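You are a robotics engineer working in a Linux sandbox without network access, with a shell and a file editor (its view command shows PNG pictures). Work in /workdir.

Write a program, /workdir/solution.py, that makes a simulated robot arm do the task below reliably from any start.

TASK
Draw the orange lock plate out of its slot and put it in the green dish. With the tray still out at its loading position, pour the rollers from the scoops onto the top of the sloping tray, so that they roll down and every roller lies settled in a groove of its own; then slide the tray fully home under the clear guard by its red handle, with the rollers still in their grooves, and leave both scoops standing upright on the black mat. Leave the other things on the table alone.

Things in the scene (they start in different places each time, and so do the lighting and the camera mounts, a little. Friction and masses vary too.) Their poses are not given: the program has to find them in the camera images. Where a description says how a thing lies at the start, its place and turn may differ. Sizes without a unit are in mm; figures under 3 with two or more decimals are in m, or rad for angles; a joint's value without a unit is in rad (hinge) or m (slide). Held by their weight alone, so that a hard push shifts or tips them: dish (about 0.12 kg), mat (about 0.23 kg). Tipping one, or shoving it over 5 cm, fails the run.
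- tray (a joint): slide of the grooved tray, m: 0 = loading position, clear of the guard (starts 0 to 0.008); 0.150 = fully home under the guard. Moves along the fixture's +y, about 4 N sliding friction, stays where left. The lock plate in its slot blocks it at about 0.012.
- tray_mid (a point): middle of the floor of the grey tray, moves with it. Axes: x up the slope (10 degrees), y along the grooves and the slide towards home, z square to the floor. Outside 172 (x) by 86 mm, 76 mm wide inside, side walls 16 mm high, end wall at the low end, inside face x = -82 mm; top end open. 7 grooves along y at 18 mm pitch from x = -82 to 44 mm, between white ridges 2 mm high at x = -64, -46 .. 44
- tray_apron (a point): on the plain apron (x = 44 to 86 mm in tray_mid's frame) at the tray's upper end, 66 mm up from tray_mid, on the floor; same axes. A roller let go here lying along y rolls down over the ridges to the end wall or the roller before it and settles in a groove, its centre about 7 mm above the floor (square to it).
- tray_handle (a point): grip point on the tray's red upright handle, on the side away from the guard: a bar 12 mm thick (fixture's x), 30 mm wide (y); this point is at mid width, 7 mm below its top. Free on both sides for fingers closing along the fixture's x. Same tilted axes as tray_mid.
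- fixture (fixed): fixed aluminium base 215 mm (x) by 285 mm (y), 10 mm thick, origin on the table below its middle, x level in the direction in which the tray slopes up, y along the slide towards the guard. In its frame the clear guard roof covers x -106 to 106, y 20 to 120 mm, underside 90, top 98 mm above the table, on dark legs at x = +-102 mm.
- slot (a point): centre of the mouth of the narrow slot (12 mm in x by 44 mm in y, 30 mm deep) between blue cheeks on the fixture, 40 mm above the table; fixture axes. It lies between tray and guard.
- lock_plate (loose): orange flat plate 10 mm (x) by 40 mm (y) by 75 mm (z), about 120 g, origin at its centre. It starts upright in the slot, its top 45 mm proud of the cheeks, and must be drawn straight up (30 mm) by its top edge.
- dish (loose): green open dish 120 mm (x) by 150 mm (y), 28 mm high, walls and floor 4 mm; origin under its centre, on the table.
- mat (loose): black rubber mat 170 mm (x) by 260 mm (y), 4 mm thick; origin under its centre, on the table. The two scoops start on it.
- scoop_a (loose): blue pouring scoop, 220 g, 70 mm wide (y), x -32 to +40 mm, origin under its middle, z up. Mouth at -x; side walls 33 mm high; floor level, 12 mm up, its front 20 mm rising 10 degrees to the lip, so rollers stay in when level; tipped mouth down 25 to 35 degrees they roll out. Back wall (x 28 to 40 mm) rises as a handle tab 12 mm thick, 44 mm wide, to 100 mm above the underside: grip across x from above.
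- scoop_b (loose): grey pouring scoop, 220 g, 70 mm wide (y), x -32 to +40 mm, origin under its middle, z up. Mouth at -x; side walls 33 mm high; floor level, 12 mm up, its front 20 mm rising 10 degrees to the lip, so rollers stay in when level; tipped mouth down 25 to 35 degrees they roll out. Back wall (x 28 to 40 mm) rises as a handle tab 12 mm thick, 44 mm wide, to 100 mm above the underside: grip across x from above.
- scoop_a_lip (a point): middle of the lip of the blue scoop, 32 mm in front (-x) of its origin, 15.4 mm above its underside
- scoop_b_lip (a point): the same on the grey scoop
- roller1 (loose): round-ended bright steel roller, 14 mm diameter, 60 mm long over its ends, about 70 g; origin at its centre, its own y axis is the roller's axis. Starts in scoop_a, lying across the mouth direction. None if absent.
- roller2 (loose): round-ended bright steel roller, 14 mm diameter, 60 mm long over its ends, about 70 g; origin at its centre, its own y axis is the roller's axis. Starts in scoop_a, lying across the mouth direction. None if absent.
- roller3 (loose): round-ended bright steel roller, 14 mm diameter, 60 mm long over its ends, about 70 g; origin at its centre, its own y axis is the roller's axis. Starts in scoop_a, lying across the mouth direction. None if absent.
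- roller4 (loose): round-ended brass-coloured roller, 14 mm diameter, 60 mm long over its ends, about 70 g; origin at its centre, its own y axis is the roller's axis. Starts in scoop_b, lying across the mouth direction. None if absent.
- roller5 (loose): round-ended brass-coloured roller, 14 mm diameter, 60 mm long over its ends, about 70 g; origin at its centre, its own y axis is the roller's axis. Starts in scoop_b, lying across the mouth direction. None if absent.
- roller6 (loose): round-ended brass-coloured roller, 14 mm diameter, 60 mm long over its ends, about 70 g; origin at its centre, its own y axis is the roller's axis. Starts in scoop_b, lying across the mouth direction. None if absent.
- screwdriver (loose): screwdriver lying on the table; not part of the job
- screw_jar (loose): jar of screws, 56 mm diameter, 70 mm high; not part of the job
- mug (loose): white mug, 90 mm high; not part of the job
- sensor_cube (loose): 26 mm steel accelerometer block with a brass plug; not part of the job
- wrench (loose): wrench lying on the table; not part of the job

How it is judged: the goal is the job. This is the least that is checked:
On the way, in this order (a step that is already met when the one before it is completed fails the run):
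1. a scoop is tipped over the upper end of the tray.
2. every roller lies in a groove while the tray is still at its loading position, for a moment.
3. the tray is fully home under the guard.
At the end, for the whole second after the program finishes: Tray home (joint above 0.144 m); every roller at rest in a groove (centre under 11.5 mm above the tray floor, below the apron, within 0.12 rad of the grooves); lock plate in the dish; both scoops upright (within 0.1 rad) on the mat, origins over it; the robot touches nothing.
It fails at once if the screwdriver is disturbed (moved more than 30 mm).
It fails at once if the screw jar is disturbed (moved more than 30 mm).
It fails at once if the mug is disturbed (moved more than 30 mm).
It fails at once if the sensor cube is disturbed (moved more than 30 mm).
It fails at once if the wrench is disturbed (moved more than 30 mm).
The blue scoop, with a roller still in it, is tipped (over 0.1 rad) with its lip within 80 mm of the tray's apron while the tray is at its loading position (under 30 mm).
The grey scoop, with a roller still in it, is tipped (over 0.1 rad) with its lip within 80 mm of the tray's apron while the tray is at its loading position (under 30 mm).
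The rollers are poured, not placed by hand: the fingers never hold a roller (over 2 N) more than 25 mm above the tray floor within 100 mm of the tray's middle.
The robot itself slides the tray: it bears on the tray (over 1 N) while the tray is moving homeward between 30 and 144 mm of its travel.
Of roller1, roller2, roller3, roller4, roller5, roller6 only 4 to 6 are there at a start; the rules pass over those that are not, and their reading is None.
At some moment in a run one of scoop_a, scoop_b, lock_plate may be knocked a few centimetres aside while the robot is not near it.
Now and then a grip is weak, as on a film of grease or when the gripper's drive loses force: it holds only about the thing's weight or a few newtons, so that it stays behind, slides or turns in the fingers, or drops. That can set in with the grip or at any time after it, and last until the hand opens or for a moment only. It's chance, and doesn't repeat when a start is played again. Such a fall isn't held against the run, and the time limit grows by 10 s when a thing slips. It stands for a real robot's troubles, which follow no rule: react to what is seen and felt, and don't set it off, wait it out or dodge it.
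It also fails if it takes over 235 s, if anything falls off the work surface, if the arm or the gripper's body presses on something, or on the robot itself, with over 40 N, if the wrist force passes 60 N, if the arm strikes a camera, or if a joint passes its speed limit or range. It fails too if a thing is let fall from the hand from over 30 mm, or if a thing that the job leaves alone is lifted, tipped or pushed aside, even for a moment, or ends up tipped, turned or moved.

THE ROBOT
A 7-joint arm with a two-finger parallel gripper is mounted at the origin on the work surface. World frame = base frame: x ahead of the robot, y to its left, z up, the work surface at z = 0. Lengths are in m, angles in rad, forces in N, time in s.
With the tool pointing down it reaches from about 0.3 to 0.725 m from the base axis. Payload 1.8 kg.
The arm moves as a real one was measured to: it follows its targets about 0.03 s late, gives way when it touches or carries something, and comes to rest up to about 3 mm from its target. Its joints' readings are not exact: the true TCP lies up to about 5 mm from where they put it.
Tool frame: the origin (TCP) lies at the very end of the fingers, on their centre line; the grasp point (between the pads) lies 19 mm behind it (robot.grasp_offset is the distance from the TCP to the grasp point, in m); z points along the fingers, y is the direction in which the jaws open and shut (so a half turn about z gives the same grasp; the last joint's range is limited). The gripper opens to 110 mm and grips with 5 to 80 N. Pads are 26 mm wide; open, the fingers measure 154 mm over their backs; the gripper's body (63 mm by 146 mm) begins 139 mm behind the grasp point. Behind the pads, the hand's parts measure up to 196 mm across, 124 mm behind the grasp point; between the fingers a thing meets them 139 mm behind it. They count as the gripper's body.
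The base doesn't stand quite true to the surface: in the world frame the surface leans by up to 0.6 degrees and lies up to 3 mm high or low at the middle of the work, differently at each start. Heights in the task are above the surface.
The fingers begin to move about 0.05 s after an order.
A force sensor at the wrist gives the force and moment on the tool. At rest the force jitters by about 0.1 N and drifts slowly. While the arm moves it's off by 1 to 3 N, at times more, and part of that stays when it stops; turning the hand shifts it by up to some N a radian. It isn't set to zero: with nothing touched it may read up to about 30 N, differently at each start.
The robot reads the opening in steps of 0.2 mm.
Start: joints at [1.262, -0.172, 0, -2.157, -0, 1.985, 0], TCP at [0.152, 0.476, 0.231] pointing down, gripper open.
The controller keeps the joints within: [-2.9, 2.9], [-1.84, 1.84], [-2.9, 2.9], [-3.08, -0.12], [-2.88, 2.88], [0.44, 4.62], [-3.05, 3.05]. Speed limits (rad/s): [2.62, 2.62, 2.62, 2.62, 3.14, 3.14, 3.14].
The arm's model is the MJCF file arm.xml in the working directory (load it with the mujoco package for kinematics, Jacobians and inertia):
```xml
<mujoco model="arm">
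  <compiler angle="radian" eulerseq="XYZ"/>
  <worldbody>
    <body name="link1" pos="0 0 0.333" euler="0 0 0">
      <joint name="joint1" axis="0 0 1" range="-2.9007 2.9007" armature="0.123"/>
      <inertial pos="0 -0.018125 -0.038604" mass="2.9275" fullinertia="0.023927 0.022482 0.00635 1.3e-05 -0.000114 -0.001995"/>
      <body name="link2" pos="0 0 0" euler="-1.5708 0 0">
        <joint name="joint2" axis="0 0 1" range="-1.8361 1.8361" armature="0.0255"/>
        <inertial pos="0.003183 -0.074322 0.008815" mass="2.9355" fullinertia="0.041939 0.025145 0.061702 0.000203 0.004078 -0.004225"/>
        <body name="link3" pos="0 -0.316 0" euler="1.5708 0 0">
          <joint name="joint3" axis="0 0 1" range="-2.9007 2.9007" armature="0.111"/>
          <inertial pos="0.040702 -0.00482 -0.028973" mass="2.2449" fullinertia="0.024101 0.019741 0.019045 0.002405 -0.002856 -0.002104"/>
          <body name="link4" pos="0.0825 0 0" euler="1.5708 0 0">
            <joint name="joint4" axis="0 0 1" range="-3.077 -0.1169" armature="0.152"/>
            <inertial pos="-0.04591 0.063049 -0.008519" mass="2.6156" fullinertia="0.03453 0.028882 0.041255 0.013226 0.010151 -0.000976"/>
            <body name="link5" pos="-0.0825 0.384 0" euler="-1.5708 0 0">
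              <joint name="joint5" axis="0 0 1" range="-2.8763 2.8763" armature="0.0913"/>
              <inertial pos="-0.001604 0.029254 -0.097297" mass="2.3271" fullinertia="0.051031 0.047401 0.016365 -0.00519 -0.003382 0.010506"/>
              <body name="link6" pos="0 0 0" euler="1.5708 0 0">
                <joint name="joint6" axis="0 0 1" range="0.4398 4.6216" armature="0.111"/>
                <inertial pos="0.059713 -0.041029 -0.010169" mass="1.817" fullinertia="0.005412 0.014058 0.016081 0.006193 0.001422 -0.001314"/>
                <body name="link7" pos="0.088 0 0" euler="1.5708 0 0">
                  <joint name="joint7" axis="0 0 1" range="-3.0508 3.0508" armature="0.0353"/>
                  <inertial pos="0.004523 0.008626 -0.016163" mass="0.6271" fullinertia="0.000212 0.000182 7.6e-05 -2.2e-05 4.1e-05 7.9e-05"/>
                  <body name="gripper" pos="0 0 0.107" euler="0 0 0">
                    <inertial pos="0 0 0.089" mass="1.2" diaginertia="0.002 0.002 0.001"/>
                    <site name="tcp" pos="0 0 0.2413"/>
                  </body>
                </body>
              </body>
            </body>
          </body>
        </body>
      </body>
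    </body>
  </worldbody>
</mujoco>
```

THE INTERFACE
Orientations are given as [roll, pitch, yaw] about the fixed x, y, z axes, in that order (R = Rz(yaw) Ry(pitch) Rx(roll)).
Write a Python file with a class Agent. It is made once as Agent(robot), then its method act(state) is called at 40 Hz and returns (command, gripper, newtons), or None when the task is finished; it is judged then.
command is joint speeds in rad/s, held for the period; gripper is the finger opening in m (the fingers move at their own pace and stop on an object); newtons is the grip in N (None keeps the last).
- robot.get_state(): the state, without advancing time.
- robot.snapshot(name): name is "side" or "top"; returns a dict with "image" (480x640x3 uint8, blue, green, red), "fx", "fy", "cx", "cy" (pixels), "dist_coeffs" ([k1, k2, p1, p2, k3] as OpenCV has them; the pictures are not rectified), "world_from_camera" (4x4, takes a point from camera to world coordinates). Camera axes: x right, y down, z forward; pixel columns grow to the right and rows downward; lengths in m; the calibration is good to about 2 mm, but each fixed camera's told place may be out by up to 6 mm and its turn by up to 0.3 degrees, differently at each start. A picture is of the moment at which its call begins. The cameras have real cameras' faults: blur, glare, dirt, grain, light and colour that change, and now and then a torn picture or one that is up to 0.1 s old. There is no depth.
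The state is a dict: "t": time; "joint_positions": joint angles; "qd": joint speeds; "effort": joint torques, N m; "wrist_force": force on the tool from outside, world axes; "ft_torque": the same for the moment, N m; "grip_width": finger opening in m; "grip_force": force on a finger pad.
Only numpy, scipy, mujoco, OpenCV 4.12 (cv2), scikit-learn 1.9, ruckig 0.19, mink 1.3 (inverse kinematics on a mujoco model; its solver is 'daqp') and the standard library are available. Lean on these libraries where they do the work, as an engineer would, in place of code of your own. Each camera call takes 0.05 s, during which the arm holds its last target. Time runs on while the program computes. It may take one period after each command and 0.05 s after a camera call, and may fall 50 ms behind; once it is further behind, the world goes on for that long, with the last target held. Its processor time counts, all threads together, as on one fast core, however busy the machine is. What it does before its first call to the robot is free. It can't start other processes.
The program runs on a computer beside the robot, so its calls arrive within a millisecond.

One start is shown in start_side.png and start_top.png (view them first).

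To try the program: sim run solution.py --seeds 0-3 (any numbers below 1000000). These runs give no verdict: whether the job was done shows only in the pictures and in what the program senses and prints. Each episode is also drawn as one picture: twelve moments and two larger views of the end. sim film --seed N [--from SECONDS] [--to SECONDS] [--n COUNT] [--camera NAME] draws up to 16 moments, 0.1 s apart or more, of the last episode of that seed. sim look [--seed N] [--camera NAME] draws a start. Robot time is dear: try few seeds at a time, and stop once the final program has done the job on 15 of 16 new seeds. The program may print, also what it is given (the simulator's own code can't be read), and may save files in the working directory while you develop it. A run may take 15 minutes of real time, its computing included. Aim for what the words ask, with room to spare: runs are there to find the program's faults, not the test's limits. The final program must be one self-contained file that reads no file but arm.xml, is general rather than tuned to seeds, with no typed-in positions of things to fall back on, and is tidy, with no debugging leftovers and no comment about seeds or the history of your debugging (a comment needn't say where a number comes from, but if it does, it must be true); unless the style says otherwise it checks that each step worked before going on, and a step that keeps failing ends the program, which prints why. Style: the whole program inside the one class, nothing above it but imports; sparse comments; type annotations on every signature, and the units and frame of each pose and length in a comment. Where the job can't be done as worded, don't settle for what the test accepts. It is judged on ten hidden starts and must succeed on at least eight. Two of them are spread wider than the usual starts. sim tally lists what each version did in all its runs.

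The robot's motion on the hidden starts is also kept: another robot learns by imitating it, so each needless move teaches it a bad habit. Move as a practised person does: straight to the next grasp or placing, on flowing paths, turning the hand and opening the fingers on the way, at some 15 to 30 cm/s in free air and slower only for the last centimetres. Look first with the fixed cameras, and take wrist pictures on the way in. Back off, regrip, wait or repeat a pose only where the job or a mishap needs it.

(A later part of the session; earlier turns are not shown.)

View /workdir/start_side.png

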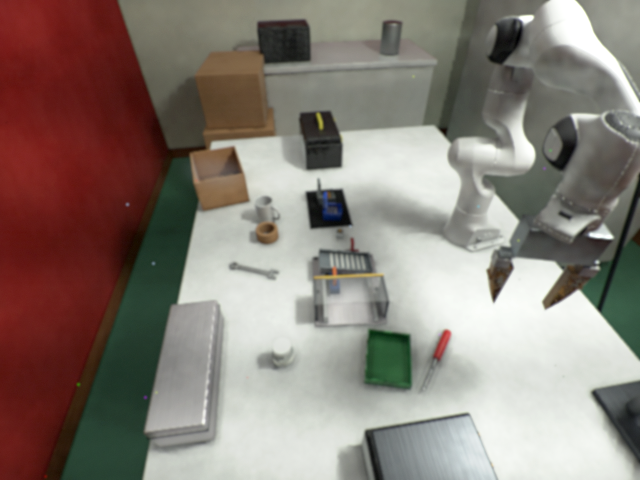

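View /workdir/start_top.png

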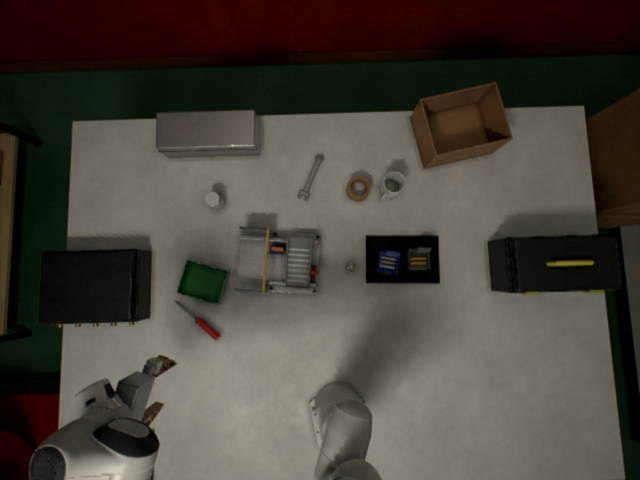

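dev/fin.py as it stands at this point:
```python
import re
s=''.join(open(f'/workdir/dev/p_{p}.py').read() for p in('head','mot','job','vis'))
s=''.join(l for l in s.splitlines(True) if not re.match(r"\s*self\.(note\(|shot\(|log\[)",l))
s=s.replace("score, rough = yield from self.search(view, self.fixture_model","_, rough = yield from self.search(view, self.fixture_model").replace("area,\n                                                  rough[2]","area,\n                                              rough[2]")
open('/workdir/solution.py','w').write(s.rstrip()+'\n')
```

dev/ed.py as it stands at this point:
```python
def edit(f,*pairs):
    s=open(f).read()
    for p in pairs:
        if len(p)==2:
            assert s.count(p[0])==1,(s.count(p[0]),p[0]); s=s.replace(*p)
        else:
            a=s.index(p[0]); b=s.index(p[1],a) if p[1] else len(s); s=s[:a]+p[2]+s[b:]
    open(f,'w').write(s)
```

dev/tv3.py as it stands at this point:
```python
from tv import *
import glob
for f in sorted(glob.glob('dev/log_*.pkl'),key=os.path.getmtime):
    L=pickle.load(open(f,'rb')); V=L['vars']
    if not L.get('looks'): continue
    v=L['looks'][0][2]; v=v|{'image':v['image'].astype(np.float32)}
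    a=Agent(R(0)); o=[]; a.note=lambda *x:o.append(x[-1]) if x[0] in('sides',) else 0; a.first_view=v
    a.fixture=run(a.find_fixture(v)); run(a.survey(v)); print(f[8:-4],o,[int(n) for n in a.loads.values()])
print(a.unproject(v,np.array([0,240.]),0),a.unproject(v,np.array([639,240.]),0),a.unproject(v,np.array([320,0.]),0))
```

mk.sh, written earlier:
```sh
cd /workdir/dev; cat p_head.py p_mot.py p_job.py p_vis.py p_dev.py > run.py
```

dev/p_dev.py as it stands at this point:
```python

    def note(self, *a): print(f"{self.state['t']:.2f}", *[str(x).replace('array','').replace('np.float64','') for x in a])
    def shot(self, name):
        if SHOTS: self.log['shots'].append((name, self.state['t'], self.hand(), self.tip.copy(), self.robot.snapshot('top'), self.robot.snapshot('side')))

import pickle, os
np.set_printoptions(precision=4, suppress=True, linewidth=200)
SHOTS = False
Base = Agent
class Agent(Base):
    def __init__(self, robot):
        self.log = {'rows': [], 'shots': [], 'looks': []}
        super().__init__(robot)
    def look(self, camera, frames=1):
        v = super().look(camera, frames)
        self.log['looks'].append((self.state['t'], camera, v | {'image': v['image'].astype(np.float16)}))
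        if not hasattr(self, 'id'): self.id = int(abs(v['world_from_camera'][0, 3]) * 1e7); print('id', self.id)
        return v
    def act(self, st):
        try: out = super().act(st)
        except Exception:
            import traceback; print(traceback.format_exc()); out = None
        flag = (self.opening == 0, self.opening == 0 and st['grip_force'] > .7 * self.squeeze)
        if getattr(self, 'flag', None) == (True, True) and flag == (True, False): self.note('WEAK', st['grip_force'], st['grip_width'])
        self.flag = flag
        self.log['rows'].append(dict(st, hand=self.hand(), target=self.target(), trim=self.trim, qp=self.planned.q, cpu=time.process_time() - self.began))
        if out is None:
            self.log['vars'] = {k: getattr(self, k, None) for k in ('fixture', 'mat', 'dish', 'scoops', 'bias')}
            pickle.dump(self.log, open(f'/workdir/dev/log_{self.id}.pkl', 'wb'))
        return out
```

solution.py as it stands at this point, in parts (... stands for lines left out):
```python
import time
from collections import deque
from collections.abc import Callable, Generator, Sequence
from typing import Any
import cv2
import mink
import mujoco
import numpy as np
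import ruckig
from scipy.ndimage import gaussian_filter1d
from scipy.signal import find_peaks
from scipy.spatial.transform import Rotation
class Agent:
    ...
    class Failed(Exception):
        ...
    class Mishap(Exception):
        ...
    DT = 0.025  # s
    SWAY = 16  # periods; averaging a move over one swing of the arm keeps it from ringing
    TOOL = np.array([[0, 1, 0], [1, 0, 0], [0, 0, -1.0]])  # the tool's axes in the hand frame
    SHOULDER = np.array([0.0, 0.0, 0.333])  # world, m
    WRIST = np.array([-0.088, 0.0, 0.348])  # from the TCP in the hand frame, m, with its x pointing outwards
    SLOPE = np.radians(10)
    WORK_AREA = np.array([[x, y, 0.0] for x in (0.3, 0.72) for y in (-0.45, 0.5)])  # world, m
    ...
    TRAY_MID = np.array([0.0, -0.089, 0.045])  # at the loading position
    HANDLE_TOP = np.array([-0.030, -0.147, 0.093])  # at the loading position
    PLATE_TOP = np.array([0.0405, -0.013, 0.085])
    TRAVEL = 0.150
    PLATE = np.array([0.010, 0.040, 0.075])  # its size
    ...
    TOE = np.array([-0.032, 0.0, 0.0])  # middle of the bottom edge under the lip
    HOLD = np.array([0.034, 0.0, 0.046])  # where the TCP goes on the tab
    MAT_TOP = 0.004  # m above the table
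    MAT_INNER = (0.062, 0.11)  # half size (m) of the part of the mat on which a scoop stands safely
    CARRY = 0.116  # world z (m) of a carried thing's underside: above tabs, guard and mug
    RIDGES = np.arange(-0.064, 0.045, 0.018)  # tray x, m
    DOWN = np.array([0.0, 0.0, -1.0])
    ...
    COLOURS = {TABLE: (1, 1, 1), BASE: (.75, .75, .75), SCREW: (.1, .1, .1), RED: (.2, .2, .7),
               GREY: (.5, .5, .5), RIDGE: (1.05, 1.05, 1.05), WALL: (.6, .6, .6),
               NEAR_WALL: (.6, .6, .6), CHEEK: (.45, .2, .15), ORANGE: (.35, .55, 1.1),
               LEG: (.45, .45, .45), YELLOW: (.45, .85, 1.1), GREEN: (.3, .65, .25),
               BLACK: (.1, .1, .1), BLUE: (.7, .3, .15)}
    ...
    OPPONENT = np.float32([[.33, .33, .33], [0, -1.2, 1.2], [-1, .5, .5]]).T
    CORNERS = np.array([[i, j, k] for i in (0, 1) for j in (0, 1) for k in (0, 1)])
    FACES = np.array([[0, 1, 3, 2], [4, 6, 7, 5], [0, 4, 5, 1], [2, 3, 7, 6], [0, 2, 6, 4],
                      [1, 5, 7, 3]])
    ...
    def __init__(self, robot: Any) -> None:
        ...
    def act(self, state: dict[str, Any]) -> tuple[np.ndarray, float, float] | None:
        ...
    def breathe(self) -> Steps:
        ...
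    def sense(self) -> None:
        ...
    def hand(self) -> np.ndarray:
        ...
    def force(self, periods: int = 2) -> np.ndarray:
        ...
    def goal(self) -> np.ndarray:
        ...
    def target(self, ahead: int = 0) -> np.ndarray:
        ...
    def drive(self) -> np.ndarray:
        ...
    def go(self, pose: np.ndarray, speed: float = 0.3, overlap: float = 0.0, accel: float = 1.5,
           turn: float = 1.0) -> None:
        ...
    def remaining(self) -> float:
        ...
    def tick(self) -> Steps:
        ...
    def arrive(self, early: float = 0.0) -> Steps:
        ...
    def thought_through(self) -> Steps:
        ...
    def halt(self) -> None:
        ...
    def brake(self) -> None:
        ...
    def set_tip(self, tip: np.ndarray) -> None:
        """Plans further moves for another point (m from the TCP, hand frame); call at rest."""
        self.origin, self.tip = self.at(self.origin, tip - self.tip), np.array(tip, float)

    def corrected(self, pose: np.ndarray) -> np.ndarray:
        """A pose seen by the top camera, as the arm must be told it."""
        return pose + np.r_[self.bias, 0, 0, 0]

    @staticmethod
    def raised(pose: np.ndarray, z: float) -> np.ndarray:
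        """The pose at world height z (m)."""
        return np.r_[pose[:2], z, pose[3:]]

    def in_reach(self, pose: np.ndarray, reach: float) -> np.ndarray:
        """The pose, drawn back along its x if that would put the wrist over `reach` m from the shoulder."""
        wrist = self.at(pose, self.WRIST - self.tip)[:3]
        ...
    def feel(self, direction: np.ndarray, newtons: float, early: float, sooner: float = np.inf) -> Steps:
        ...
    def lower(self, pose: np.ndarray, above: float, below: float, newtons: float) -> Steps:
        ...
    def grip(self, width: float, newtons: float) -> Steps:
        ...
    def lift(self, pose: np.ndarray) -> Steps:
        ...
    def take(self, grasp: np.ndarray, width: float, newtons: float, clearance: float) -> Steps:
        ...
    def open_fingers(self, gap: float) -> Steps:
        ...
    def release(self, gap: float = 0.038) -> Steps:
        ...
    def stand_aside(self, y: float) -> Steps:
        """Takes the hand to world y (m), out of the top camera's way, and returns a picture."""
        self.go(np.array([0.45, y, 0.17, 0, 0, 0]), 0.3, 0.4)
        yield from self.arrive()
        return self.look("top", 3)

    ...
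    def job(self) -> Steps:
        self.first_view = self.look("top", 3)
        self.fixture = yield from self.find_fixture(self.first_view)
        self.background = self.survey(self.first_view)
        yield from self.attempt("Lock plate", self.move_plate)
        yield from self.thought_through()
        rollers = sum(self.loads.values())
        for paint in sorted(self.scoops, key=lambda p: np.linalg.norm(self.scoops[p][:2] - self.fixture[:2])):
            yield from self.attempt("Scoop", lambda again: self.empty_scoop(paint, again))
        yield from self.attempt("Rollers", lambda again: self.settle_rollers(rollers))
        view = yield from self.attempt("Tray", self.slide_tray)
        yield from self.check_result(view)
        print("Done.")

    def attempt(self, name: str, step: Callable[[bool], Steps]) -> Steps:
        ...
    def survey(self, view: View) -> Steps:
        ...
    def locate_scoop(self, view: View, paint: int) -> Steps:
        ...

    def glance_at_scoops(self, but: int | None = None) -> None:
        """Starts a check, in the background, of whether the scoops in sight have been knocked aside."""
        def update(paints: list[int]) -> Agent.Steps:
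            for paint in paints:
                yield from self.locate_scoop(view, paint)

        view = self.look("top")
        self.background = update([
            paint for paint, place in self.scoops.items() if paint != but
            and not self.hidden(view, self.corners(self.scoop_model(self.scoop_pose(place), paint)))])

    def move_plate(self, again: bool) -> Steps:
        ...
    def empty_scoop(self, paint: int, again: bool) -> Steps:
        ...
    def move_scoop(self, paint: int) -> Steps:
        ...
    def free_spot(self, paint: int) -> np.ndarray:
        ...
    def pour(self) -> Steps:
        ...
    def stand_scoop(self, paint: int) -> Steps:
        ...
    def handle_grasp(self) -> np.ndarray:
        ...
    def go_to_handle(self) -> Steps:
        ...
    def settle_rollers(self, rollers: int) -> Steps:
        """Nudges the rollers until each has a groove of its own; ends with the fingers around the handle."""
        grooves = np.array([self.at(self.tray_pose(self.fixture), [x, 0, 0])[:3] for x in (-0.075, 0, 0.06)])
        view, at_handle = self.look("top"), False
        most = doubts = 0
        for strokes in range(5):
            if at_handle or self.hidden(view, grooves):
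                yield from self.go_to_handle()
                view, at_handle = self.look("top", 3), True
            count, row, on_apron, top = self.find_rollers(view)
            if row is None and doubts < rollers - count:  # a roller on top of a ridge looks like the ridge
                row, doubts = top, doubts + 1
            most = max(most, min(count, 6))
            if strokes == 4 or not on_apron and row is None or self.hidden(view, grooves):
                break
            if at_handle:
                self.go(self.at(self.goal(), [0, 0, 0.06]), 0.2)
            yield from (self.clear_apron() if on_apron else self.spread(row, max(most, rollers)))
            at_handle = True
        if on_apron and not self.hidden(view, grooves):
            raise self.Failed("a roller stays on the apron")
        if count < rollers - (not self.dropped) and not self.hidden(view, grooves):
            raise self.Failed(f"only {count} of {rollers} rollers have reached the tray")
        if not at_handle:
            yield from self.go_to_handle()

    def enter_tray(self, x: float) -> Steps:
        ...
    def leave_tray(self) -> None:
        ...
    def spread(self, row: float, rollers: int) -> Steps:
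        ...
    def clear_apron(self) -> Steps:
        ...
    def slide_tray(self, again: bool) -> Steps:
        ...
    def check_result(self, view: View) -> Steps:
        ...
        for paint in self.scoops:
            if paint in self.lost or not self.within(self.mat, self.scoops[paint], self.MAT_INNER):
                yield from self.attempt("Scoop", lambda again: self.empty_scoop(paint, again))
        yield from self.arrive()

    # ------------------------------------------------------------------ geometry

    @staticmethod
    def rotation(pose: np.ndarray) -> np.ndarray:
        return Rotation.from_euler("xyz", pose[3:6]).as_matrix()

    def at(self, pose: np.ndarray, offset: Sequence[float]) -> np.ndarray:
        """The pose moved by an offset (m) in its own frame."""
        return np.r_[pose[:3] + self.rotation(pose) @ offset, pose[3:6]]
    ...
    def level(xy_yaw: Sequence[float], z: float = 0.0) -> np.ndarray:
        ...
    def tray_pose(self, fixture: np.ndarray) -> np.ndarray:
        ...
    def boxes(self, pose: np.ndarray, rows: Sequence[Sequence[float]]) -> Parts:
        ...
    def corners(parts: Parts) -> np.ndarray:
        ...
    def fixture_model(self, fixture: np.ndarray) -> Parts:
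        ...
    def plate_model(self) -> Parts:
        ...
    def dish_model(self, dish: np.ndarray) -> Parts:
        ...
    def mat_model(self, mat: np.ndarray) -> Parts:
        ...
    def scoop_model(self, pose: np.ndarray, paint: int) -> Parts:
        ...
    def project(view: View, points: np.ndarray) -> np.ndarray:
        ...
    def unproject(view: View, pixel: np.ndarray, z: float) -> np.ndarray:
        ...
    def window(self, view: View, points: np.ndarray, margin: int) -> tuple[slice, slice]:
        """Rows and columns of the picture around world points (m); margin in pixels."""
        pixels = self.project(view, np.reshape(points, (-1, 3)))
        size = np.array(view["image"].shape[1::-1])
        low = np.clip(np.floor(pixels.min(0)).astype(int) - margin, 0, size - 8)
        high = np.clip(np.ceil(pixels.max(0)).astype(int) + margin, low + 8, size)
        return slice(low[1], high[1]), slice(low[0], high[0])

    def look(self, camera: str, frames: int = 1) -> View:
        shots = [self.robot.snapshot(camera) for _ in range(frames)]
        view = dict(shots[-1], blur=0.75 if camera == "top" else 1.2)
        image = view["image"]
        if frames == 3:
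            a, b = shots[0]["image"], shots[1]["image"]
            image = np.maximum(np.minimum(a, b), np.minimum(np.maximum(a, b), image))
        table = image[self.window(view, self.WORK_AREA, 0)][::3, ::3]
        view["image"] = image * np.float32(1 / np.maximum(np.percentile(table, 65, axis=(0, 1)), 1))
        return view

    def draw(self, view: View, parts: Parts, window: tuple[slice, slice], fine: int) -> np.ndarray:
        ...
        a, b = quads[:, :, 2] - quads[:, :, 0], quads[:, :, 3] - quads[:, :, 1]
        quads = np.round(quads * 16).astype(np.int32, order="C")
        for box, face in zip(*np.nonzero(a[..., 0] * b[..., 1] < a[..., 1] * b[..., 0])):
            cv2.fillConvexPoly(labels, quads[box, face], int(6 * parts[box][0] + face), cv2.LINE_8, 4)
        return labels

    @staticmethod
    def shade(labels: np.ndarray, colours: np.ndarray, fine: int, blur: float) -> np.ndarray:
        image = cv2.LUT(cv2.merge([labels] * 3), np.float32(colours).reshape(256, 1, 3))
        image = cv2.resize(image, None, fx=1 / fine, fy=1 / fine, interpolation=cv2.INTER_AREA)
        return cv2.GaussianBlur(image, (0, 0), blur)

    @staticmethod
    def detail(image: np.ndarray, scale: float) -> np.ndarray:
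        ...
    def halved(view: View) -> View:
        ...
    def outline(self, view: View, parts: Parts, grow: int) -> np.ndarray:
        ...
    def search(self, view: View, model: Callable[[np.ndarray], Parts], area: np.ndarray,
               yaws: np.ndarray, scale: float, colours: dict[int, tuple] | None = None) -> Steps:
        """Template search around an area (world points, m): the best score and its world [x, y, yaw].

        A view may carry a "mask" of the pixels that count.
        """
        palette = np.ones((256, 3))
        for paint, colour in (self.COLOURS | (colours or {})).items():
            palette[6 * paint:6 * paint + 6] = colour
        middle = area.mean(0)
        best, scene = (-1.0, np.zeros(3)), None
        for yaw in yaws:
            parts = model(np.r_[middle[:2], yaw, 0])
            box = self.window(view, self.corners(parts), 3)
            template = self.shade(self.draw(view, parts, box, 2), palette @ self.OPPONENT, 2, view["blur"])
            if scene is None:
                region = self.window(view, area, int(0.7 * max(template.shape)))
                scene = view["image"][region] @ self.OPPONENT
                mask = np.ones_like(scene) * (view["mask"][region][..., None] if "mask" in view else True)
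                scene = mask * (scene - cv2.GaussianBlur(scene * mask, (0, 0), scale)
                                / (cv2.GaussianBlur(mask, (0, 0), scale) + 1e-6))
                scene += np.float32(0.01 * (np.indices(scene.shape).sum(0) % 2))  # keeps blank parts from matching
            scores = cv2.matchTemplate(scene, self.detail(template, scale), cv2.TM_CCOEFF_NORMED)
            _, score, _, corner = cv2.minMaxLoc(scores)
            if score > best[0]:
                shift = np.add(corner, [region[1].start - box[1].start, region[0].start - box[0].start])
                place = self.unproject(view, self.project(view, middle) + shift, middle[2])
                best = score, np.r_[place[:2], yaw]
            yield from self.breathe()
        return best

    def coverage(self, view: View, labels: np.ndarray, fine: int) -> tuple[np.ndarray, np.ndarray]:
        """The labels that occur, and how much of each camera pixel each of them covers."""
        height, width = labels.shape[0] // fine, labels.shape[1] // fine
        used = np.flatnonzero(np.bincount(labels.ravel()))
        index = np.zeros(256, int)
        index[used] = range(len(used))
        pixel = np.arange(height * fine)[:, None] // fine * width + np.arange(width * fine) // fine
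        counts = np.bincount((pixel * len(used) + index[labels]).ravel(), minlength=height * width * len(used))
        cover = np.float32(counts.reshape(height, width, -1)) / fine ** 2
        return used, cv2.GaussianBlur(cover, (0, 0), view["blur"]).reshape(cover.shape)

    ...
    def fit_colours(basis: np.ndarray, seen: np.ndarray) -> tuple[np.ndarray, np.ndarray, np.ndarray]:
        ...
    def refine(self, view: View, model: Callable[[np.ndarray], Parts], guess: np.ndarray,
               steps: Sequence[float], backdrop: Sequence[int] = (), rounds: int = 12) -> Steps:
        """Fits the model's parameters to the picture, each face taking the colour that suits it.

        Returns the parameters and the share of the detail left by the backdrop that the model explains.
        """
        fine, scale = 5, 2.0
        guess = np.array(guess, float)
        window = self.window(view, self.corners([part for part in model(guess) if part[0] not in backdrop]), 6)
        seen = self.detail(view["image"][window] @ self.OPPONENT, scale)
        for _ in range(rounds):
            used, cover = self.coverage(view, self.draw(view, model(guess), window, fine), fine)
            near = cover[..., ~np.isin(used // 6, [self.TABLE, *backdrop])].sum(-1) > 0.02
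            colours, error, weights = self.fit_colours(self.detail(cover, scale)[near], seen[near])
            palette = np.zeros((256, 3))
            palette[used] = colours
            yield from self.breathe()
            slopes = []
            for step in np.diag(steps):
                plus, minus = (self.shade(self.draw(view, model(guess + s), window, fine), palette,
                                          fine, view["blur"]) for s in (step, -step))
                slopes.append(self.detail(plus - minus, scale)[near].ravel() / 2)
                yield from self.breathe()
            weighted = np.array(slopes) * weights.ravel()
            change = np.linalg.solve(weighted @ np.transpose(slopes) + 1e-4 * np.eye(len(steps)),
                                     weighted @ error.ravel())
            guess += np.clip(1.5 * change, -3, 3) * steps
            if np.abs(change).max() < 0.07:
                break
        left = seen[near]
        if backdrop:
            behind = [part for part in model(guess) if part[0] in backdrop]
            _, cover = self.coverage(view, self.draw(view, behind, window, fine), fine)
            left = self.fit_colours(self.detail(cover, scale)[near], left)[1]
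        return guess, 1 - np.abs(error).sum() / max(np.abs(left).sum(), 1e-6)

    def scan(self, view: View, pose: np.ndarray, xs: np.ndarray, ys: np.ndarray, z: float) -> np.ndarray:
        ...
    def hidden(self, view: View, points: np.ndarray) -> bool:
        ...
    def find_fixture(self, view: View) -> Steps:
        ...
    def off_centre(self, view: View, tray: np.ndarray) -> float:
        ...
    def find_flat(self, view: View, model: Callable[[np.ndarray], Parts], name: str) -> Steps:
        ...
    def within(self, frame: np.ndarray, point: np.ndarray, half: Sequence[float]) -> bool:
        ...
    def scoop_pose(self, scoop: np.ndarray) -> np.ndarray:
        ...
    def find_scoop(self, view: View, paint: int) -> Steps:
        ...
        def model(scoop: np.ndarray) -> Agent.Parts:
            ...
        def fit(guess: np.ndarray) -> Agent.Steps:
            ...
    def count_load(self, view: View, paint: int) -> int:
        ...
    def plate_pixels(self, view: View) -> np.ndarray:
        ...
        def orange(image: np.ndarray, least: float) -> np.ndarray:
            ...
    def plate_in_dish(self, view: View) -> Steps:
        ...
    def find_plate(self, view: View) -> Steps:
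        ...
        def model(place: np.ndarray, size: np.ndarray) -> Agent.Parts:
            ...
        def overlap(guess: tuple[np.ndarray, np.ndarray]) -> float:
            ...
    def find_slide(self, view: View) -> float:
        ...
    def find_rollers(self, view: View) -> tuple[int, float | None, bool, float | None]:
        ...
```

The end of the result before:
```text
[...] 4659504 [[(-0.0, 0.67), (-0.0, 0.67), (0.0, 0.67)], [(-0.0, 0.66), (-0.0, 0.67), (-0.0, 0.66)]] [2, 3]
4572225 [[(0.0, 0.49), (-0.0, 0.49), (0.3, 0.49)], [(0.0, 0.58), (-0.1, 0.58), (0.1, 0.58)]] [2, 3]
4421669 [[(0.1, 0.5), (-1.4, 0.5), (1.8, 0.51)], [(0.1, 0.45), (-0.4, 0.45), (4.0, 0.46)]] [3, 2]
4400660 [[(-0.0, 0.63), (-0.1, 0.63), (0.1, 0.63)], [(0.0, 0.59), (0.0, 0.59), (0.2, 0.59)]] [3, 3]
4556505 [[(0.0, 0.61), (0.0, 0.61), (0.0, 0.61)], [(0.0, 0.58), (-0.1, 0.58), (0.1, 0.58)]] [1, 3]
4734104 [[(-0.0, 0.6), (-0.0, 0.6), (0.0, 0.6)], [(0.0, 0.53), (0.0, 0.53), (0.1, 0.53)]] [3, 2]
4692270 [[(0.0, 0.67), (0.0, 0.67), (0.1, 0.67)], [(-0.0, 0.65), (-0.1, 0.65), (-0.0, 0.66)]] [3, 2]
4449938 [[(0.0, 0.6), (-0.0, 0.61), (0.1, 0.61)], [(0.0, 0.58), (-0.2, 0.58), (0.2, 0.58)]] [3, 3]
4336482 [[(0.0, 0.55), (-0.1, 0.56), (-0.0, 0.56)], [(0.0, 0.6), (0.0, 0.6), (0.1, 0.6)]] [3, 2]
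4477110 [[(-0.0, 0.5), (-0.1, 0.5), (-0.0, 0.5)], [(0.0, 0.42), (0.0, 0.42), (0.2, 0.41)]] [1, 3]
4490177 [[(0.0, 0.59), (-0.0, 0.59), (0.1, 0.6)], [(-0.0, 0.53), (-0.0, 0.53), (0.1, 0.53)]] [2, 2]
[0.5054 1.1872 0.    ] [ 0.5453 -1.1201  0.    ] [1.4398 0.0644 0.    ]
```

```bash
cd /workdir/dev; sed 's/            most = max(most, min(count, 6))/            most = max(most, min(count, 6)); on_apron = on_apron or not strokes/' run.py > emu.py; cd ..;  sim run dev/emu.py --seeds 28 > dev/out.txt 2>&1; grep -v -e flat -e printed -e drawn -e '[0-9] grip ' -e ' sp ' -e ' load '  -e ' fixture ' -e refit dev/out.txt; cd dev; python fin.py; awk 'length>120{print FILENAME":"NR": "length}' ../solution.py; python -m pyflakes ../solution.py; grep -n -e note -e shot -e 'log\[' -e seed ../solution.py
```

```text
seed 28: ran (67.13 s, 1.71 s of it while the program computed)
  peaks (forces smoothed over 0.04 s; joint_speed as a share of its limit): {'wrist_N': 10.77, 'joint_speed': 0.72}
    id 4555519
    1.66 scoop 14 [ 0.4043 -0.3174 -0.216 ] 0.5013575334026519 0.6459928154945374
    1.93 sides [(0.0, 0.5), (-0.0, 0.5), (0.1, 0.5)]
    2.21 scoop 4 [ 0.3853 -0.4392 -0.2592] 0.46170764885459215 0.5675723552703857
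    2.41 sides [(0.0, 0.46), (0.0, 0.46), (0.1, 0.46)]
    2.41 loads {14: np.int64(2), 4: np.int64(3)}
    4.08 bias [-0.  0.  0.]
    7.28 dish True [ 0.0004 -0.0006  0.0005 -0.0003 -0.0008 -0.0001]
    16.43 apron True [ 0.0008 -0.0005  0.0031]
    23.46 mat True [ 0.0007  0.0002  0.0006 -0.     -0.0008  0.0002]
    29.93 apron True [ 0.0033 -0.0006  0.0188]
    29.96 wall [ 0.5342 -0.1734  4.361 ] [-0.0366  0.4576  0.045 ] -1.0
    31.43 apron True [ 0.0003 -0.0043  0.003 ]
    38.68 mat True [ 0.0007  0.0005  0.0004  0.0005 -0.0005 -0.    ]
    38.81 peaks [-74.5 -61.  -46.  -32.  -18.5  -8.    8.5  26.5  44.5] 0.6038244
    45.96 peaks [-74.  -60.5 -47.  -32.  -18.5  -8.    9.   27.   44.5] 0.609094
    49.31 spread True -0.046109649767682476
    51.93 peaks [-74.5 -56.5 -38.5 -20.   -2.    9.5  26.5  44.5] 0.60080767
    54.56 home True 0.14982118214532722 0.14849251721226087
    54.76 orange px 219 [-0.0002  0.0038]
    56.18 scoop 4 [ 0.3572 -0.4911 -0.3662] 0.2157251100526556 0.4767097532749176
    56.18 scoop 4 [ 0.4989 -0.5851 -0.0018] 0.1874202057476777 0.49416404962539673
    56.18 scoop 4 [ 0.3603 -0.4966  1.1925] 0.21695932233254345 0.48903071880340576
    56.18 scoop 4 [ 0.5061 -0.6049  1.592 ] 0.12675736948668903 0.4276543855667114
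    56.18 scoop 4 [ 0.3639 -0.4847 -1.957 ] 0.19526061675596285 0.4491335153579712
    56.18 scoop 4 [ 0.5037 -0.5824 -1.4879] 0.1686035485377133 0.43993762135505676
    56.18 scoop 4 [ 0.364  -0.4946  2.7177] 0.17027163041030613 0.48071199655532837
    56.18 scoop 4 [ 0.5102 -0.5876  3.2533] 0.1391342623246109 0.4576488733291626
    56.18 sides [(-0.1, 0.22), (-0.3, 0.21), (0.1, 0.22)]
    64.53 mat True [ 0.0002 -0.0005 -0.     -0.0012 -0.001  -0.0006]
    Done.
1 run
27:    View = dict[str, Any]  # a snapshot with a white-balanced float image
800:        shots = [self.robot.snapshot(camera) for _ in range(frames)]
801:        view = dict(shots[-1], blur=0.75 if camera == "top" else 1.2)
804:            a, b = shots[0]["image"], shots[1]["image"]
```

```bash
cd /workdir/dev; python - <<'E'
from ed import edit
edit('p_vis.py',("""    def look(self, camera: str, frames: int = 1) -> View:
        shots = [self.robot.snapshot(camera) for _ in range(frames)]
        view = dict(shots[-1], blur=0.75 if camera == "top" else 1.2)
""","""    def look(self, frames: int = 1) -> View:
        \"\"\"A picture from the top camera; the median of three frames is proof against a torn one.\"\"\"
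        shots = [self.robot.snapshot("top") for _ in range(frames)]
        view = dict(shots[-1])
"""))
edit('p_head.py',("    SLOPE =","    BLUR = 0.75  # of the top camera, pixels\n    SLOPE ="))
edit('p_vis.py',("def shade(labels: np.ndarray, colours: np.ndarray, fine: int, blur: float)","def shade(self, labels: np.ndarray, colours: np.ndarray, fine: int)"),
("    @staticmethod\n    def shade","    def shade"),("(image, (0, 0), blur)","(image, (0, 0), self.BLUR)"),
('2, view["blur"])\n','2)\n'),('(0, 0), view["blur"])','(0, 0), self.BLUR)'),
("""plus, minus = (self.shade(self.draw(view, model(guess + s), window, fine), palette,
                                          fine, view["blur"]) for s in (step, -step))""",
"""plus, minus = (self.shade(self.draw(view, model(guess + s), window, fine), palette, fine)
                               for s in (step, -step))"""),
("def coverage(self, view: View, labels","def coverage(self, labels"))
for f in('p_mot.py','p_job.py','p_vis.py'):
    s=open(f).read().replace('look("top", 3)','look(3)').replace('look("top")','look()').replace('self.coverage(view, ','self.coverage('); open(f,'w').write(s)
edit('p_dev.py',("def look(self, camera, frames=1):\n        v = super().look(camera, frames)","def look(self, frames=1):\n        v = super().look(frames); camera='top'"))
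E
sh mk.sh; python fin.py; python -m pyflakes ../solution.py;  python tv3.py | tail -3; sed -n '1,/--- job/p' ../solution.py; ls -t ../pics | head -3
```

```text
4490177 [[(0.0, 0.59), (-0.0, 0.59), (0.1, 0.6)], [(-0.0, 0.53), (-0.0, 0.53), (0.1, 0.53)]] [2, 2]
4555519 [[(0.0, 0.5), (-0.0, 0.5), (0.1, 0.5)], [(0.0, 0.46), (0.0, 0.46), (0.2, 0.46)]] [2, 3]
[0.5374 1.2436 0.    ] [ 0.5684 -1.0587  0.    ] [ 1.4789  0.0869 -0.    ]
import time
from collections import deque
from collections.abc import Callable, Generator, Sequence
from functools import partial
from typing import Any

import cv2
import mink
import mujoco
import numpy as np
import ruckig
from scipy.ndimage import gaussian_filter1d
from scipy.signal import find_peaks
from scipy.spatial.transform import Rotation


class Agent:
    """Unlocks the tray, pours both scoops of rollers into it and slides it home.

    Lengths are in m, angles in rad and forces in N. A pose is [x, y, z, roll, pitch, yaw] in the
    world frame; an offset given to `at` is in the frame of the pose that it moves.
    The hand frame has z up the fingers and x along the jaws, so that it is parallel to
    the frame of the scoop, plate or handle being gripped.
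    """

    Steps = Generator[None, None, Any]  # a coroutine that yields once a control period
    View = dict[str, Any]  # a snapshot with a white-balanced float image
    Parts = list[tuple[int, np.ndarray]]  # boxes, back to front: (paint, 8 world corners in m)

    class Failed(Exception):
        """The job cannot go on."""

    class Mishap(Exception):
        """The step went wrong and can be tried again."""

    DT = 0.025  # s
    SWAY = 16  # periods; averaging a move over one swing of the arm keeps it from ringing
    TOOL = np.array([[0, 1, 0], [1, 0, 0], [0, 0, -1.0]])  # the tool's axes in the hand frame
    SHOULDER = np.array([0.0, 0.0, 0.333])  # world, m
    WRIST = np.array([-0.088, 0.0, 0.348])  # from the TCP in the hand frame, m, with its x pointing outwards
    BLUR = 0.75  # of the top camera, pixels
    SLOPE = np.radians(10)  # of the tray

    WORK_AREA = np.array([[x, y, 0.0] for x in (0.28, 0.74) for y in (-0.48, 0.54)])  # world, m

    # Fixture frame, m; measured from pictures.
    TRAY_MID = np.array([0.0, -0.089, 0.045])  # at the loading position
    HANDLE_TOP = np.array([-0.030, -0.147, 0.093])  # at the loading position
    PLATE_TOP = np.array([0.0405, -0.013, 0.085])
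    TRAVEL = 0.150
    PLATE = np.array([0.010, 0.040, 0.075])  # its size

    # Scoop frame, m.
    TOE = np.array([-0.032, 0.0, 0.0])  # middle of the bottom edge under the lip
    HOLD = np.array([0.034, 0.0, 0.046])  # where the TCP goes on the tab

    MAT_TOP = 0.004  # m above the table
    MAT_INNER = (0.062, 0.11)  # half size (m) of the part of the mat on which a scoop stands safely
    CARRY = 0.116  # world z (m) of a carried thing's underside: above tabs, guard and mug
    RIDGES = np.arange(-0.064, 0.045, 0.018)  # tray x, m
    DOWN = np.array([0.0, 0.0, -1.0])

    # Paints of the model boxes and their rough colours (blue, green, red; table = 1).
    (TABLE, BASE, SCREW, RED, GREY, RIDGE, WALL, NEAR_WALL, CHEEK, ORANGE, LEG, YELLOW, GREEN,
     BLACK, BLUE, TAB, STRIPE) = range(17)
    COLOURS = {TABLE: (1, 1, 1), BASE: (.75, .75, .75), SCREW: (.1, .1, .1), RED: (.2, .2, .7),
               GREY: (.5, .5, .5), RIDGE: (1.05, 1.05, 1.05), WALL: (.6, .6, .6),
               NEAR_WALL: (.6, .6, .6), CHEEK: (.45, .2, .15), ORANGE: (.35, .55, 1.1),
               LEG: (.45, .45, .45), YELLOW: (.45, .85, 1.1), GREEN: (.3, .65, .25),
               BLACK: (.1, .1, .1), BLUE: (.7, .3, .15)}
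    # Colour to (brightness, red - green, yellow - blue).
    OPPONENT = np.float32([[.33, .33, .33], [0, -1.2, 1.2], [-1, .5, .5]]).T
    CORNERS = np.array([[i, j, k] for i in (0, 1) for j in (0, 1) for k in (0, 1)])
    FACES = np.array([[0, 1, 3, 2], [4, 6, 7, 5], [0, 4, 5, 1], [2, 3, 7, 6], [0, 2, 6, 4],
                      [1, 5, 7, 3]])

    # ---------------------------------------------------------------------- loop

    def __init__(self, robot: Any) -> None:
        cv2.setNumThreads(1)
        self.model = mujoco.MjModel.from_xml_path("arm.xml")
        self.sensed = mujoco.MjData(self.model)
        self.planned = mink.Configuration(self.model)
        self.reach_task = mink.FrameTask("tcp", "site", position_cost=1.0, orientation_cost=0.3, lm_damping=0.01)
        self.posture_task = mink.PostureTask(self.model, cost=[0, 0, 0.005, 0, 0, 0, 0])
        self.posture_task.set_target(np.zeros(7))
        self.model.jnt_range[3, 1] = -0.6  # keeps the elbow short of straight
        self.limits = [mink.ConfigurationLimit(self.model, min_distance_from_limits=0.03),
                       mink.VelocityLimit(self.model, {f"joint{i}": 1.7 for i in range(1, 8)})]

        self.robot = robot
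        self.state = robot.get_state()
        self.began = 0.0  # processor time at the start of this period, s
        self.planned.update(self.state["joint_positions"])
        self.history = deque([self.planned.q] * 3, maxlen=3)  # planned joint angles, newest last
        self.trim = np.zeros(7)  # rad; makes up for sag and friction
        self.trimming = True
        self.tip = np.zeros(3)  # the point that moves are planned for, m from the TCP in the hand frame
        self.loading: deque[np.ndarray] = deque(maxlen=20)  # wrist force (N) and moment (N m), world axes
        self.opening, self.squeeze = float(self.state["grip_width"]), 40.0  # m, N
        self.held = 0.0  # m; width of the thing in the fingers
        self.weak = 0  # periods for which the grip has been weak
        self.sag = 0.0  # m; how far the thing may have slid down the fingers
        self.sense()
        self.origin = self.hand()  # planned pose of the tip, without the moves under way
        self.moves: list[tuple[int, np.ndarray, np.ndarray]] = []  # start, progress per period, change of pose
        self.clock = 0  # control periods
        self.unloaded = self.force(1)  # N, world axes
        self.bumped = -1000  # period of the last bump
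        self.dropped = False

        self.bias = np.zeros(3)  # from what the top camera says to where the arm finds it; world, m
        self.first_view: Agent.View = {}
        self.fixture = np.zeros(4)  # world [x, y (m), yaw (rad)] and the tray's slide (m), once found
        self.dish, self.mat = np.zeros(3), np.zeros(3)  # world [x, y (m), yaw (rad)], once found
        self.scoops: dict[int, np.ndarray] = {}  # by paint, where each was last: world [x, y (m), yaw (rad)]
        self.lost: set[int] = set()  # scoops that are no longer there
        self.loads: dict[int, int] = {}  # rollers in each scoop
        self.background: Agent.Steps | None = None  # vision that runs while the arm moves
        self.script = self.job()

    def act(self, state: dict[str, Any]) -> tuple[np.ndarray, float, float] | None:
        self.state, self.began = state, time.process_time()
        self.sense()
        try:
            next(self.script)
            command = self.drive()
            if self.background and next(self.background, "ended"):
                self.background = None
        except StopIteration:
            return None
        except self.Failed as reason:
            print(f"Stopped: {reason}.")
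            return None
        return command, self.opening, self.squeeze

    def breathe(self) -> Steps:
        """Spreads a long computation over control periods while the arm is moving."""
        if self.moves and time.process_time() - self.began > 0.012:
            yield

    def sense(self) -> None:
        self.sensed.qpos[:] = self.state["joint_positions"]
        mujoco.mj_kinematics(self.model, self.sensed)
        self.weak = self.weak + 1 if self.held and self.state["grip_force"] < 0.4 * self.squeeze else 0
        if self.held and self.state["grip_force"] < 0.75 * self.squeeze:
            self.sag = 0.03
        self.loading.append(np.r_[self.state["wrist_force"], self.state["ft_torque"]])

    def hand(self) -> np.ndarray:
        """Measured world pose of the tip."""
        site = self.sensed.site("tcp")
        axes = site.xmat.reshape(3, 3) @ self.TOOL.T
        return np.r_[site.xpos + axes @ self.tip, Rotation.from_matrix(axes).as_euler("xyz")]

    def force(self, periods: int = 2) -> np.ndarray:
        """Mean wrist force (N, world axes) over the last periods."""
        return np.mean(list(self.loading)[-periods:], axis=0)[:3]

    # -------------------------------------------------------------------- motion

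    def goal(self) -> np.ndarray:
        """World pose of the tip when all moves have ended."""
        return self.origin + sum(change for _, _, change in self.moves)

    def target(self, ahead: int = 0) -> np.ndarray:
        """Planned world pose of the tip, some periods ahead."""
        return self.origin + sum(change * progress[np.clip(self.clock + ahead - start, 0, len(progress) - 1)]
                                 for start, progress, change in self.moves)

    def drive(self) -> np.ndarray:
        """Joint speeds (rad/s) for this period."""
        self.clock += 1
        pose = self.at(self.target(), -self.tip)
        ended = [move for move in self.moves if self.clock >= move[0] + len(move[1]) - 1]
        self.moves = [move for move in self.moves if self.clock < move[0] + len(move[1]) - 1]
        self.origin = self.origin + sum(change for _, _, change in ended)
        self.reach_task.set_target(mink.SE3.from_rotation_and_translation(
            mink.SO3.from_matrix(self.rotation(pose) @ self.TOOL), pose[:3]))
        speed = mink.solve_ik(self.planned, [self.reach_task, self.posture_task], self.DT, "daqp",
                              damping=1e-5, limits=self.limits)
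        self.planned.integrate_inplace(speed, self.DT)
        if self.trimming:
            lagging = 0.8 * self.history[-2] + 0.2 * self.history[-3]
            trim = np.clip(self.trim + 0.05 * (lagging - self.sensed.qpos), -0.02, 0.02)
            speed, self.trim = speed + (trim - self.trim) / self.DT, trim
        self.history.append(self.planned.q)
        return speed

    def go(self, pose: np.ndarray, speed: float = 0.3, overlap: float = 0.0, accel: float = 1.5,
           turn: float = 1.0) -> None:
        """Queues a straight move of the tip to a world pose; limits in m/s, m/s^2 and rad/s.

        Moves add up, so one that starts `overlap` s before the last ends rounds the corner.
        """
        change = pose - self.goal()
        length = max(np.linalg.norm(change[:3]), np.abs(change[3:]).max() * speed / turn, 1e-4)
        request, path = ruckig.InputParameter(1), ruckig.Trajectory(1)
        request.current_position, request.target_position = [0.0], [1.0]
        request.max_velocity, request.max_acceleration = [speed / length], [accel / length]
        ruckig.Ruckig(1).calculate(request, path)
        progress = [path.at_time(t)[0][0] for t in np.arange(0, path.duration + self.DT, self.DT)]
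        progress = np.convolve(np.pad(progress, self.SWAY - 1, "edge"), np.ones(self.SWAY) / self.SWAY, "valid")
        self.moves.append((self.clock + round(max(self.remaining() - overlap, 0) / self.DT), progress, change))

    def remaining(self) -> float:
        """Seconds until all moves have ended."""
        return self.DT * max((start + len(progress) - 1 - self.clock for start, progress, _ in self.moves), default=0)

    def tick(self) -> Steps:
        """Lets one period pass, watching for a lost grip and for bumps."""
        yield
        if self.state["grip_width"] < self.held - 0.004:
            self.held, self.dropped = 0.0, True
            raise self.Mishap("it slipped out of the fingers")
        if np.linalg.norm(self.force() - self.unloaded) > 25 and self.clock > self.bumped + 40:
            self.bumped = self.clock
            self.origin, self.moves, self.trimming = self.hand(), [], False
            raise self.Mishap("the hand bumped into something")

    def arrive(self, early: float = 0.0) -> Steps:
        """Waits until `early` s before the moves end."""
        while self.remaining() > early:
            yield from self.tick()

    def thought_through(self) -> Steps:
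        while self.background:
            yield from self.tick()

    def halt(self) -> None:
        self.origin, self.moves = self.target(), []

    def brake(self) -> None:
        """Replaces the moves by a smooth stop."""
        periods, step = 10, self.target(1) - self.target()
        self.halt()
        self.moves = [(self.clock, 1 - np.linspace(1, 0, periods + 1) ** 2, step * periods / 2)]

    def set_tip(self, tip: np.ndarray) -> None:
        """Plans further moves for another point (m from the TCP, hand frame); call at rest."""
        self.origin, self.tip = self.at(self.origin, tip - self.tip), np.array(tip, float)

    def corrected(self, pose: np.ndarray) -> np.ndarray:
        """A pose seen by the top camera, as the arm must be told it."""
        return pose + np.r_[self.bias, 0, 0, 0]

    @staticmethod
    def raised(pose: np.ndarray, z: float) -> np.ndarray:
        """The pose at world height z (m)."""
        return np.r_[pose[:2], z, pose[3:]]

    def in_reach(self, pose: np.ndarray, reach: float) -> np.ndarray:
        """The pose, drawn back along its x if that would put the wrist over `reach` m from the shoulder."""
        wrist = self.at(pose, self.WRIST - self.tip)[:3]
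        return self.at(pose, [min(reach - np.linalg.norm(wrist - self.SHOULDER), 0), 0, 0])

    def feel(self, direction: np.ndarray, newtons: float, early: float, sooner: float = np.inf) -> Steps:
        """Runs the moves until something resists along a world direction; True if it did.

        It takes `newtons` to stop the last `early` s of them, and `sooner` newtons before that.
        """
        rest, listening = self.force(8), False
        while self.moves:
            if not listening and self.remaining() <= early:
                rest, listening = self.force(3), True
            yield from self.tick()
            if (rest - self.force(1)) @ direction > (newtons if listening else sooner):
                self.halt()
                self.trimming = False
                return True
        return False

    def lower(self, pose: np.ndarray, above: float, below: float, newtons: float) -> Steps:
        """Comes down until the tip touches, slowly from `above` to `below` the pose (m); True if it did."""
        creep = 0.025
        if self.goal()[2] > pose[2] + above + 0.005:
            self.go(self.raised(pose, pose[2] + above), 0.2, 0.45)
        self.go(self.raised(pose, pose[2] - below), creep, 0.35)
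        return (yield from self.feel(self.DOWN, newtons, (above + below) / creep + 0.15, 11))

    def grip(self, width: float, newtons: float) -> Steps:
        """Closes on a thing `width` m thick, giving way along the jaws."""
        jaws, rest = self.rotation(self.origin)[:, 0], self.force(3)
        for _ in range(3):
            self.opening, self.squeeze, self.trimming = 0.0, newtons, False
            steady = 0
            for _ in range(60):
                yield
                push = (self.force(1) - rest) @ jaws
                self.origin[:3] += jaws * np.clip(0.004 * (push - np.clip(push, -1, 1)), -0.04, 0.04) * self.DT
                steady = steady + 1 if self.state["grip_force"] > 0.1 and abs(push) < 2 else 0
                if steady >= 5 or self.state["grip_width"] < 0.002:
                    break
            if not width - 0.006 < self.state["grip_width"] < width + 0.004:
                raise self.Mishap("the fingers missed it")
            if self.state["grip_force"] > 0.4 * newtons:
                self.held, self.sag, self.trimming = self.state["grip_width"], 0.0, True
                return
            print("The grip is weak; gripping again.")
            yield from self.open_fingers(0.012)
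        raise self.Mishap("the grip stays weak")

    def lift(self, pose: np.ndarray) -> Steps:
        """Starts a lift to a world pose; if the grip goes weak at once, sets the thing back and grips again."""
        start, width = self.goal(), self.held + 0.002
        for _ in range(3):
            self.go(pose, 0.2)
            while self.hand()[2] < start[2] + 0.01 and not self.weak:
                yield from self.tick()
            if not self.weak:
                return
            print("The grip went weak; gripping again.")
            self.halt()
            self.go(start, 0.1)
            yield from self.arrive()
            yield from self.open_fingers(0.012)
            yield from self.grip(width, self.squeeze)
        raise self.Mishap("the grip stays weak")

    def take(self, grasp: np.ndarray, width: float, newtons: float, clearance: float) -> Steps:
        """Comes in from `clearance` m above a TCP pose and grips a thing `width` m thick."""
        if np.linalg.norm(grasp[:2]) > 0.76:
            raise self.Mishap("it is out of reach")
        self.go(self.at(grasp, [0, 0, clearance]), 0.3, 0.45)
        self.go(grasp, 0.15, 0.45)
        self.opening = width + 0.038
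        if (yield from self.feel(self.DOWN, 9, 0.9)):
            raise self.Mishap("a finger landed on something")
        yield from self.grip(width, newtons)

    def open_fingers(self, gap: float) -> Steps:
        """Opens the fingers by `gap` m and returns once they are clear of the thing."""
        self.held, self.opening = 0.0, min(self.state["grip_width"] + gap, 0.11)
        clear = min(self.state["grip_width"] + 0.012, self.opening - 0.002)
        for _ in range(40):
            yield
            if self.state["grip_width"] > clear:
                break

    def release(self, gap: float = 0.038) -> Steps:
        yield from self.open_fingers(gap)
        yield from self.arrive()
        self.trimming = True
        self.set_tip(np.zeros(3))

    def stand_aside(self, y: float) -> Steps:
        """Takes the hand to world y (m), out of the top camera's way, and returns a picture."""
        self.go(np.array([0.45, y, 0.17, 0, 0, 0]), 0.3, 0.4)
        yield from self.arrive()
        return self.look(3)

    # ----------------------------------------------------------------------- job
film_61_28.png
film_60_25.png
film_60_23.png
```

```bash
cd /workdir; sim run solution.py --seeds 100-107 2>&1 | tee dev/fin1.txt
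```

```text
seed 100: ran (47.58 s, 0.72 s of it while the program computed)
  peaks (forces smoothed over 0.04 s; joint_speed as a share of its limit): {'wrist_N': 7.85, 'joint_speed': 0.73}
  printed:
    Done.
seed 101: ran (49.32 s, 0.64 s of it while the program computed)
  peaks (forces smoothed over 0.04 s; joint_speed as a share of its limit): {'wrist_N': 8.38, 'joint_speed': 0.71}
  printed:
    Done.
seed 102: ran (49.03 s, 0.68 s of it while the program computed)
  peaks (forces smoothed over 0.04 s; joint_speed as a share of its limit): {'wrist_N': 9.34, 'joint_speed': 0.57}
  printed:
    Done.
seed 103: ran (50.89 s, 0.84 s of it while the program computed)
  peaks (forces smoothed over 0.04 s; joint_speed as a share of its limit): {'wrist_N': 12.59, 'joint_speed': 0.54}
  printed:
    Done.
seed 104: ran (48.83 s, 0.38 s of it while the program computed)
  peaks (forces smoothed over 0.04 s; joint_speed as a share of its limit): {'wrist_N': 8.42, 'joint_speed': 0.71}
  printed:
    The grip went weak; gripping again.
    Done.
seed 105: ran (62.24 s, 0.49 s of it while the program computed)
  peaks (forces smoothed over 0.04 s; joint_speed as a share of its limit): {'wrist_N': 12.62, 'joint_speed': 0.72}
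  printed:
    Scoop: it has slid in the fingers.
    Done.
seed 106: ran (59.21 s, 0.56 s of it while the program computed)
  peaks (forces smoothed over 0.04 s; joint_speed as a share of its limit): {'wrist_N': 11.0, 'joint_speed': 0.53}
  printed:
    Done.
seed 107: ran (49.22 s, 0.42 s of it while the program computed)
  peaks (forces smoothed over 0.04 s; joint_speed as a share of its limit): {'wrist_N': 10.03, 'joint_speed': 0.7}
  printed:
    Done.
seed 100 drawn, picture: /workdir/pics/film_69_100.png
seed 101 drawn, picture: /workdir/pics/film_69_101.png
seed 102 drawn, picture: /workdir/pics/film_69_102.png
seed 103 drawn, picture: /workdir/pics/film_69_103.png
seed 104 drawn, picture: /workdir/pics/film_69_104.png
seed 105 drawn, picture: /workdir/pics/film_69_105.png
seed 106 drawn, picture: /workdir/pics/film_69_106.png
seed 107 drawn, picture: /workdir/pics/film_69_107.png
8 run
```

View /workdir/pics/film_69_106.png

```bash
cd /workdir; sim film --seed 100 --from 47.5 --n 1 --camera top; python -c "
import cv2,glob,os
f=max(glob.glob('pics/*'),key=os.path.getmtime);print(f,cv2.imread(f).shape,cv2.imread('pics/film_69_106.png').shape)"
```

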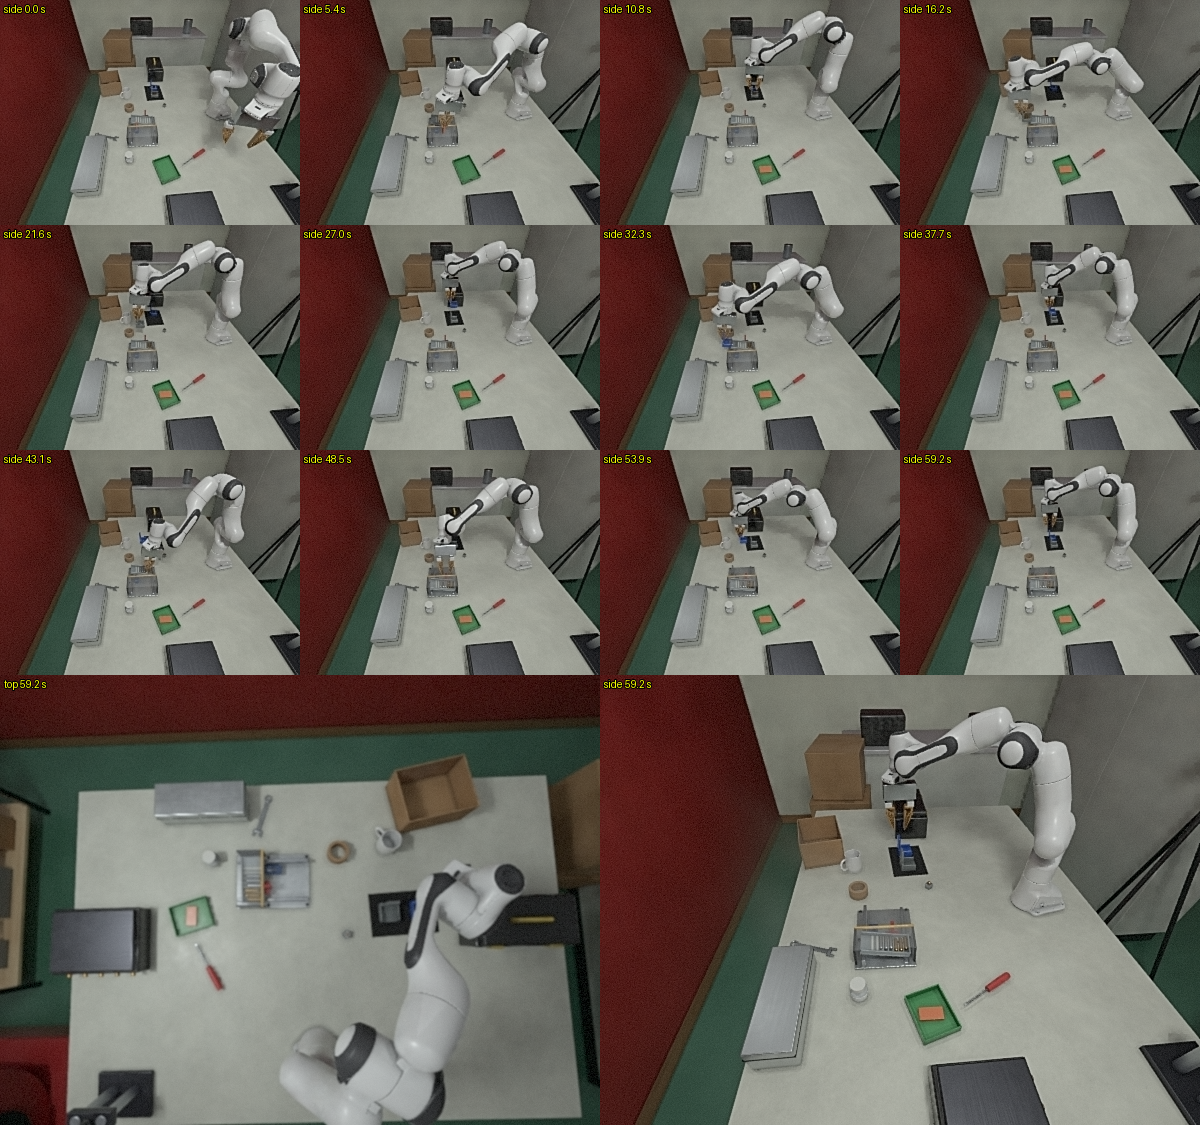

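```text
picture: /workdir/pics/part_4_100.png
pics/part_4_100.png (450, 1200, 3) (1125, 1200, 3)
```

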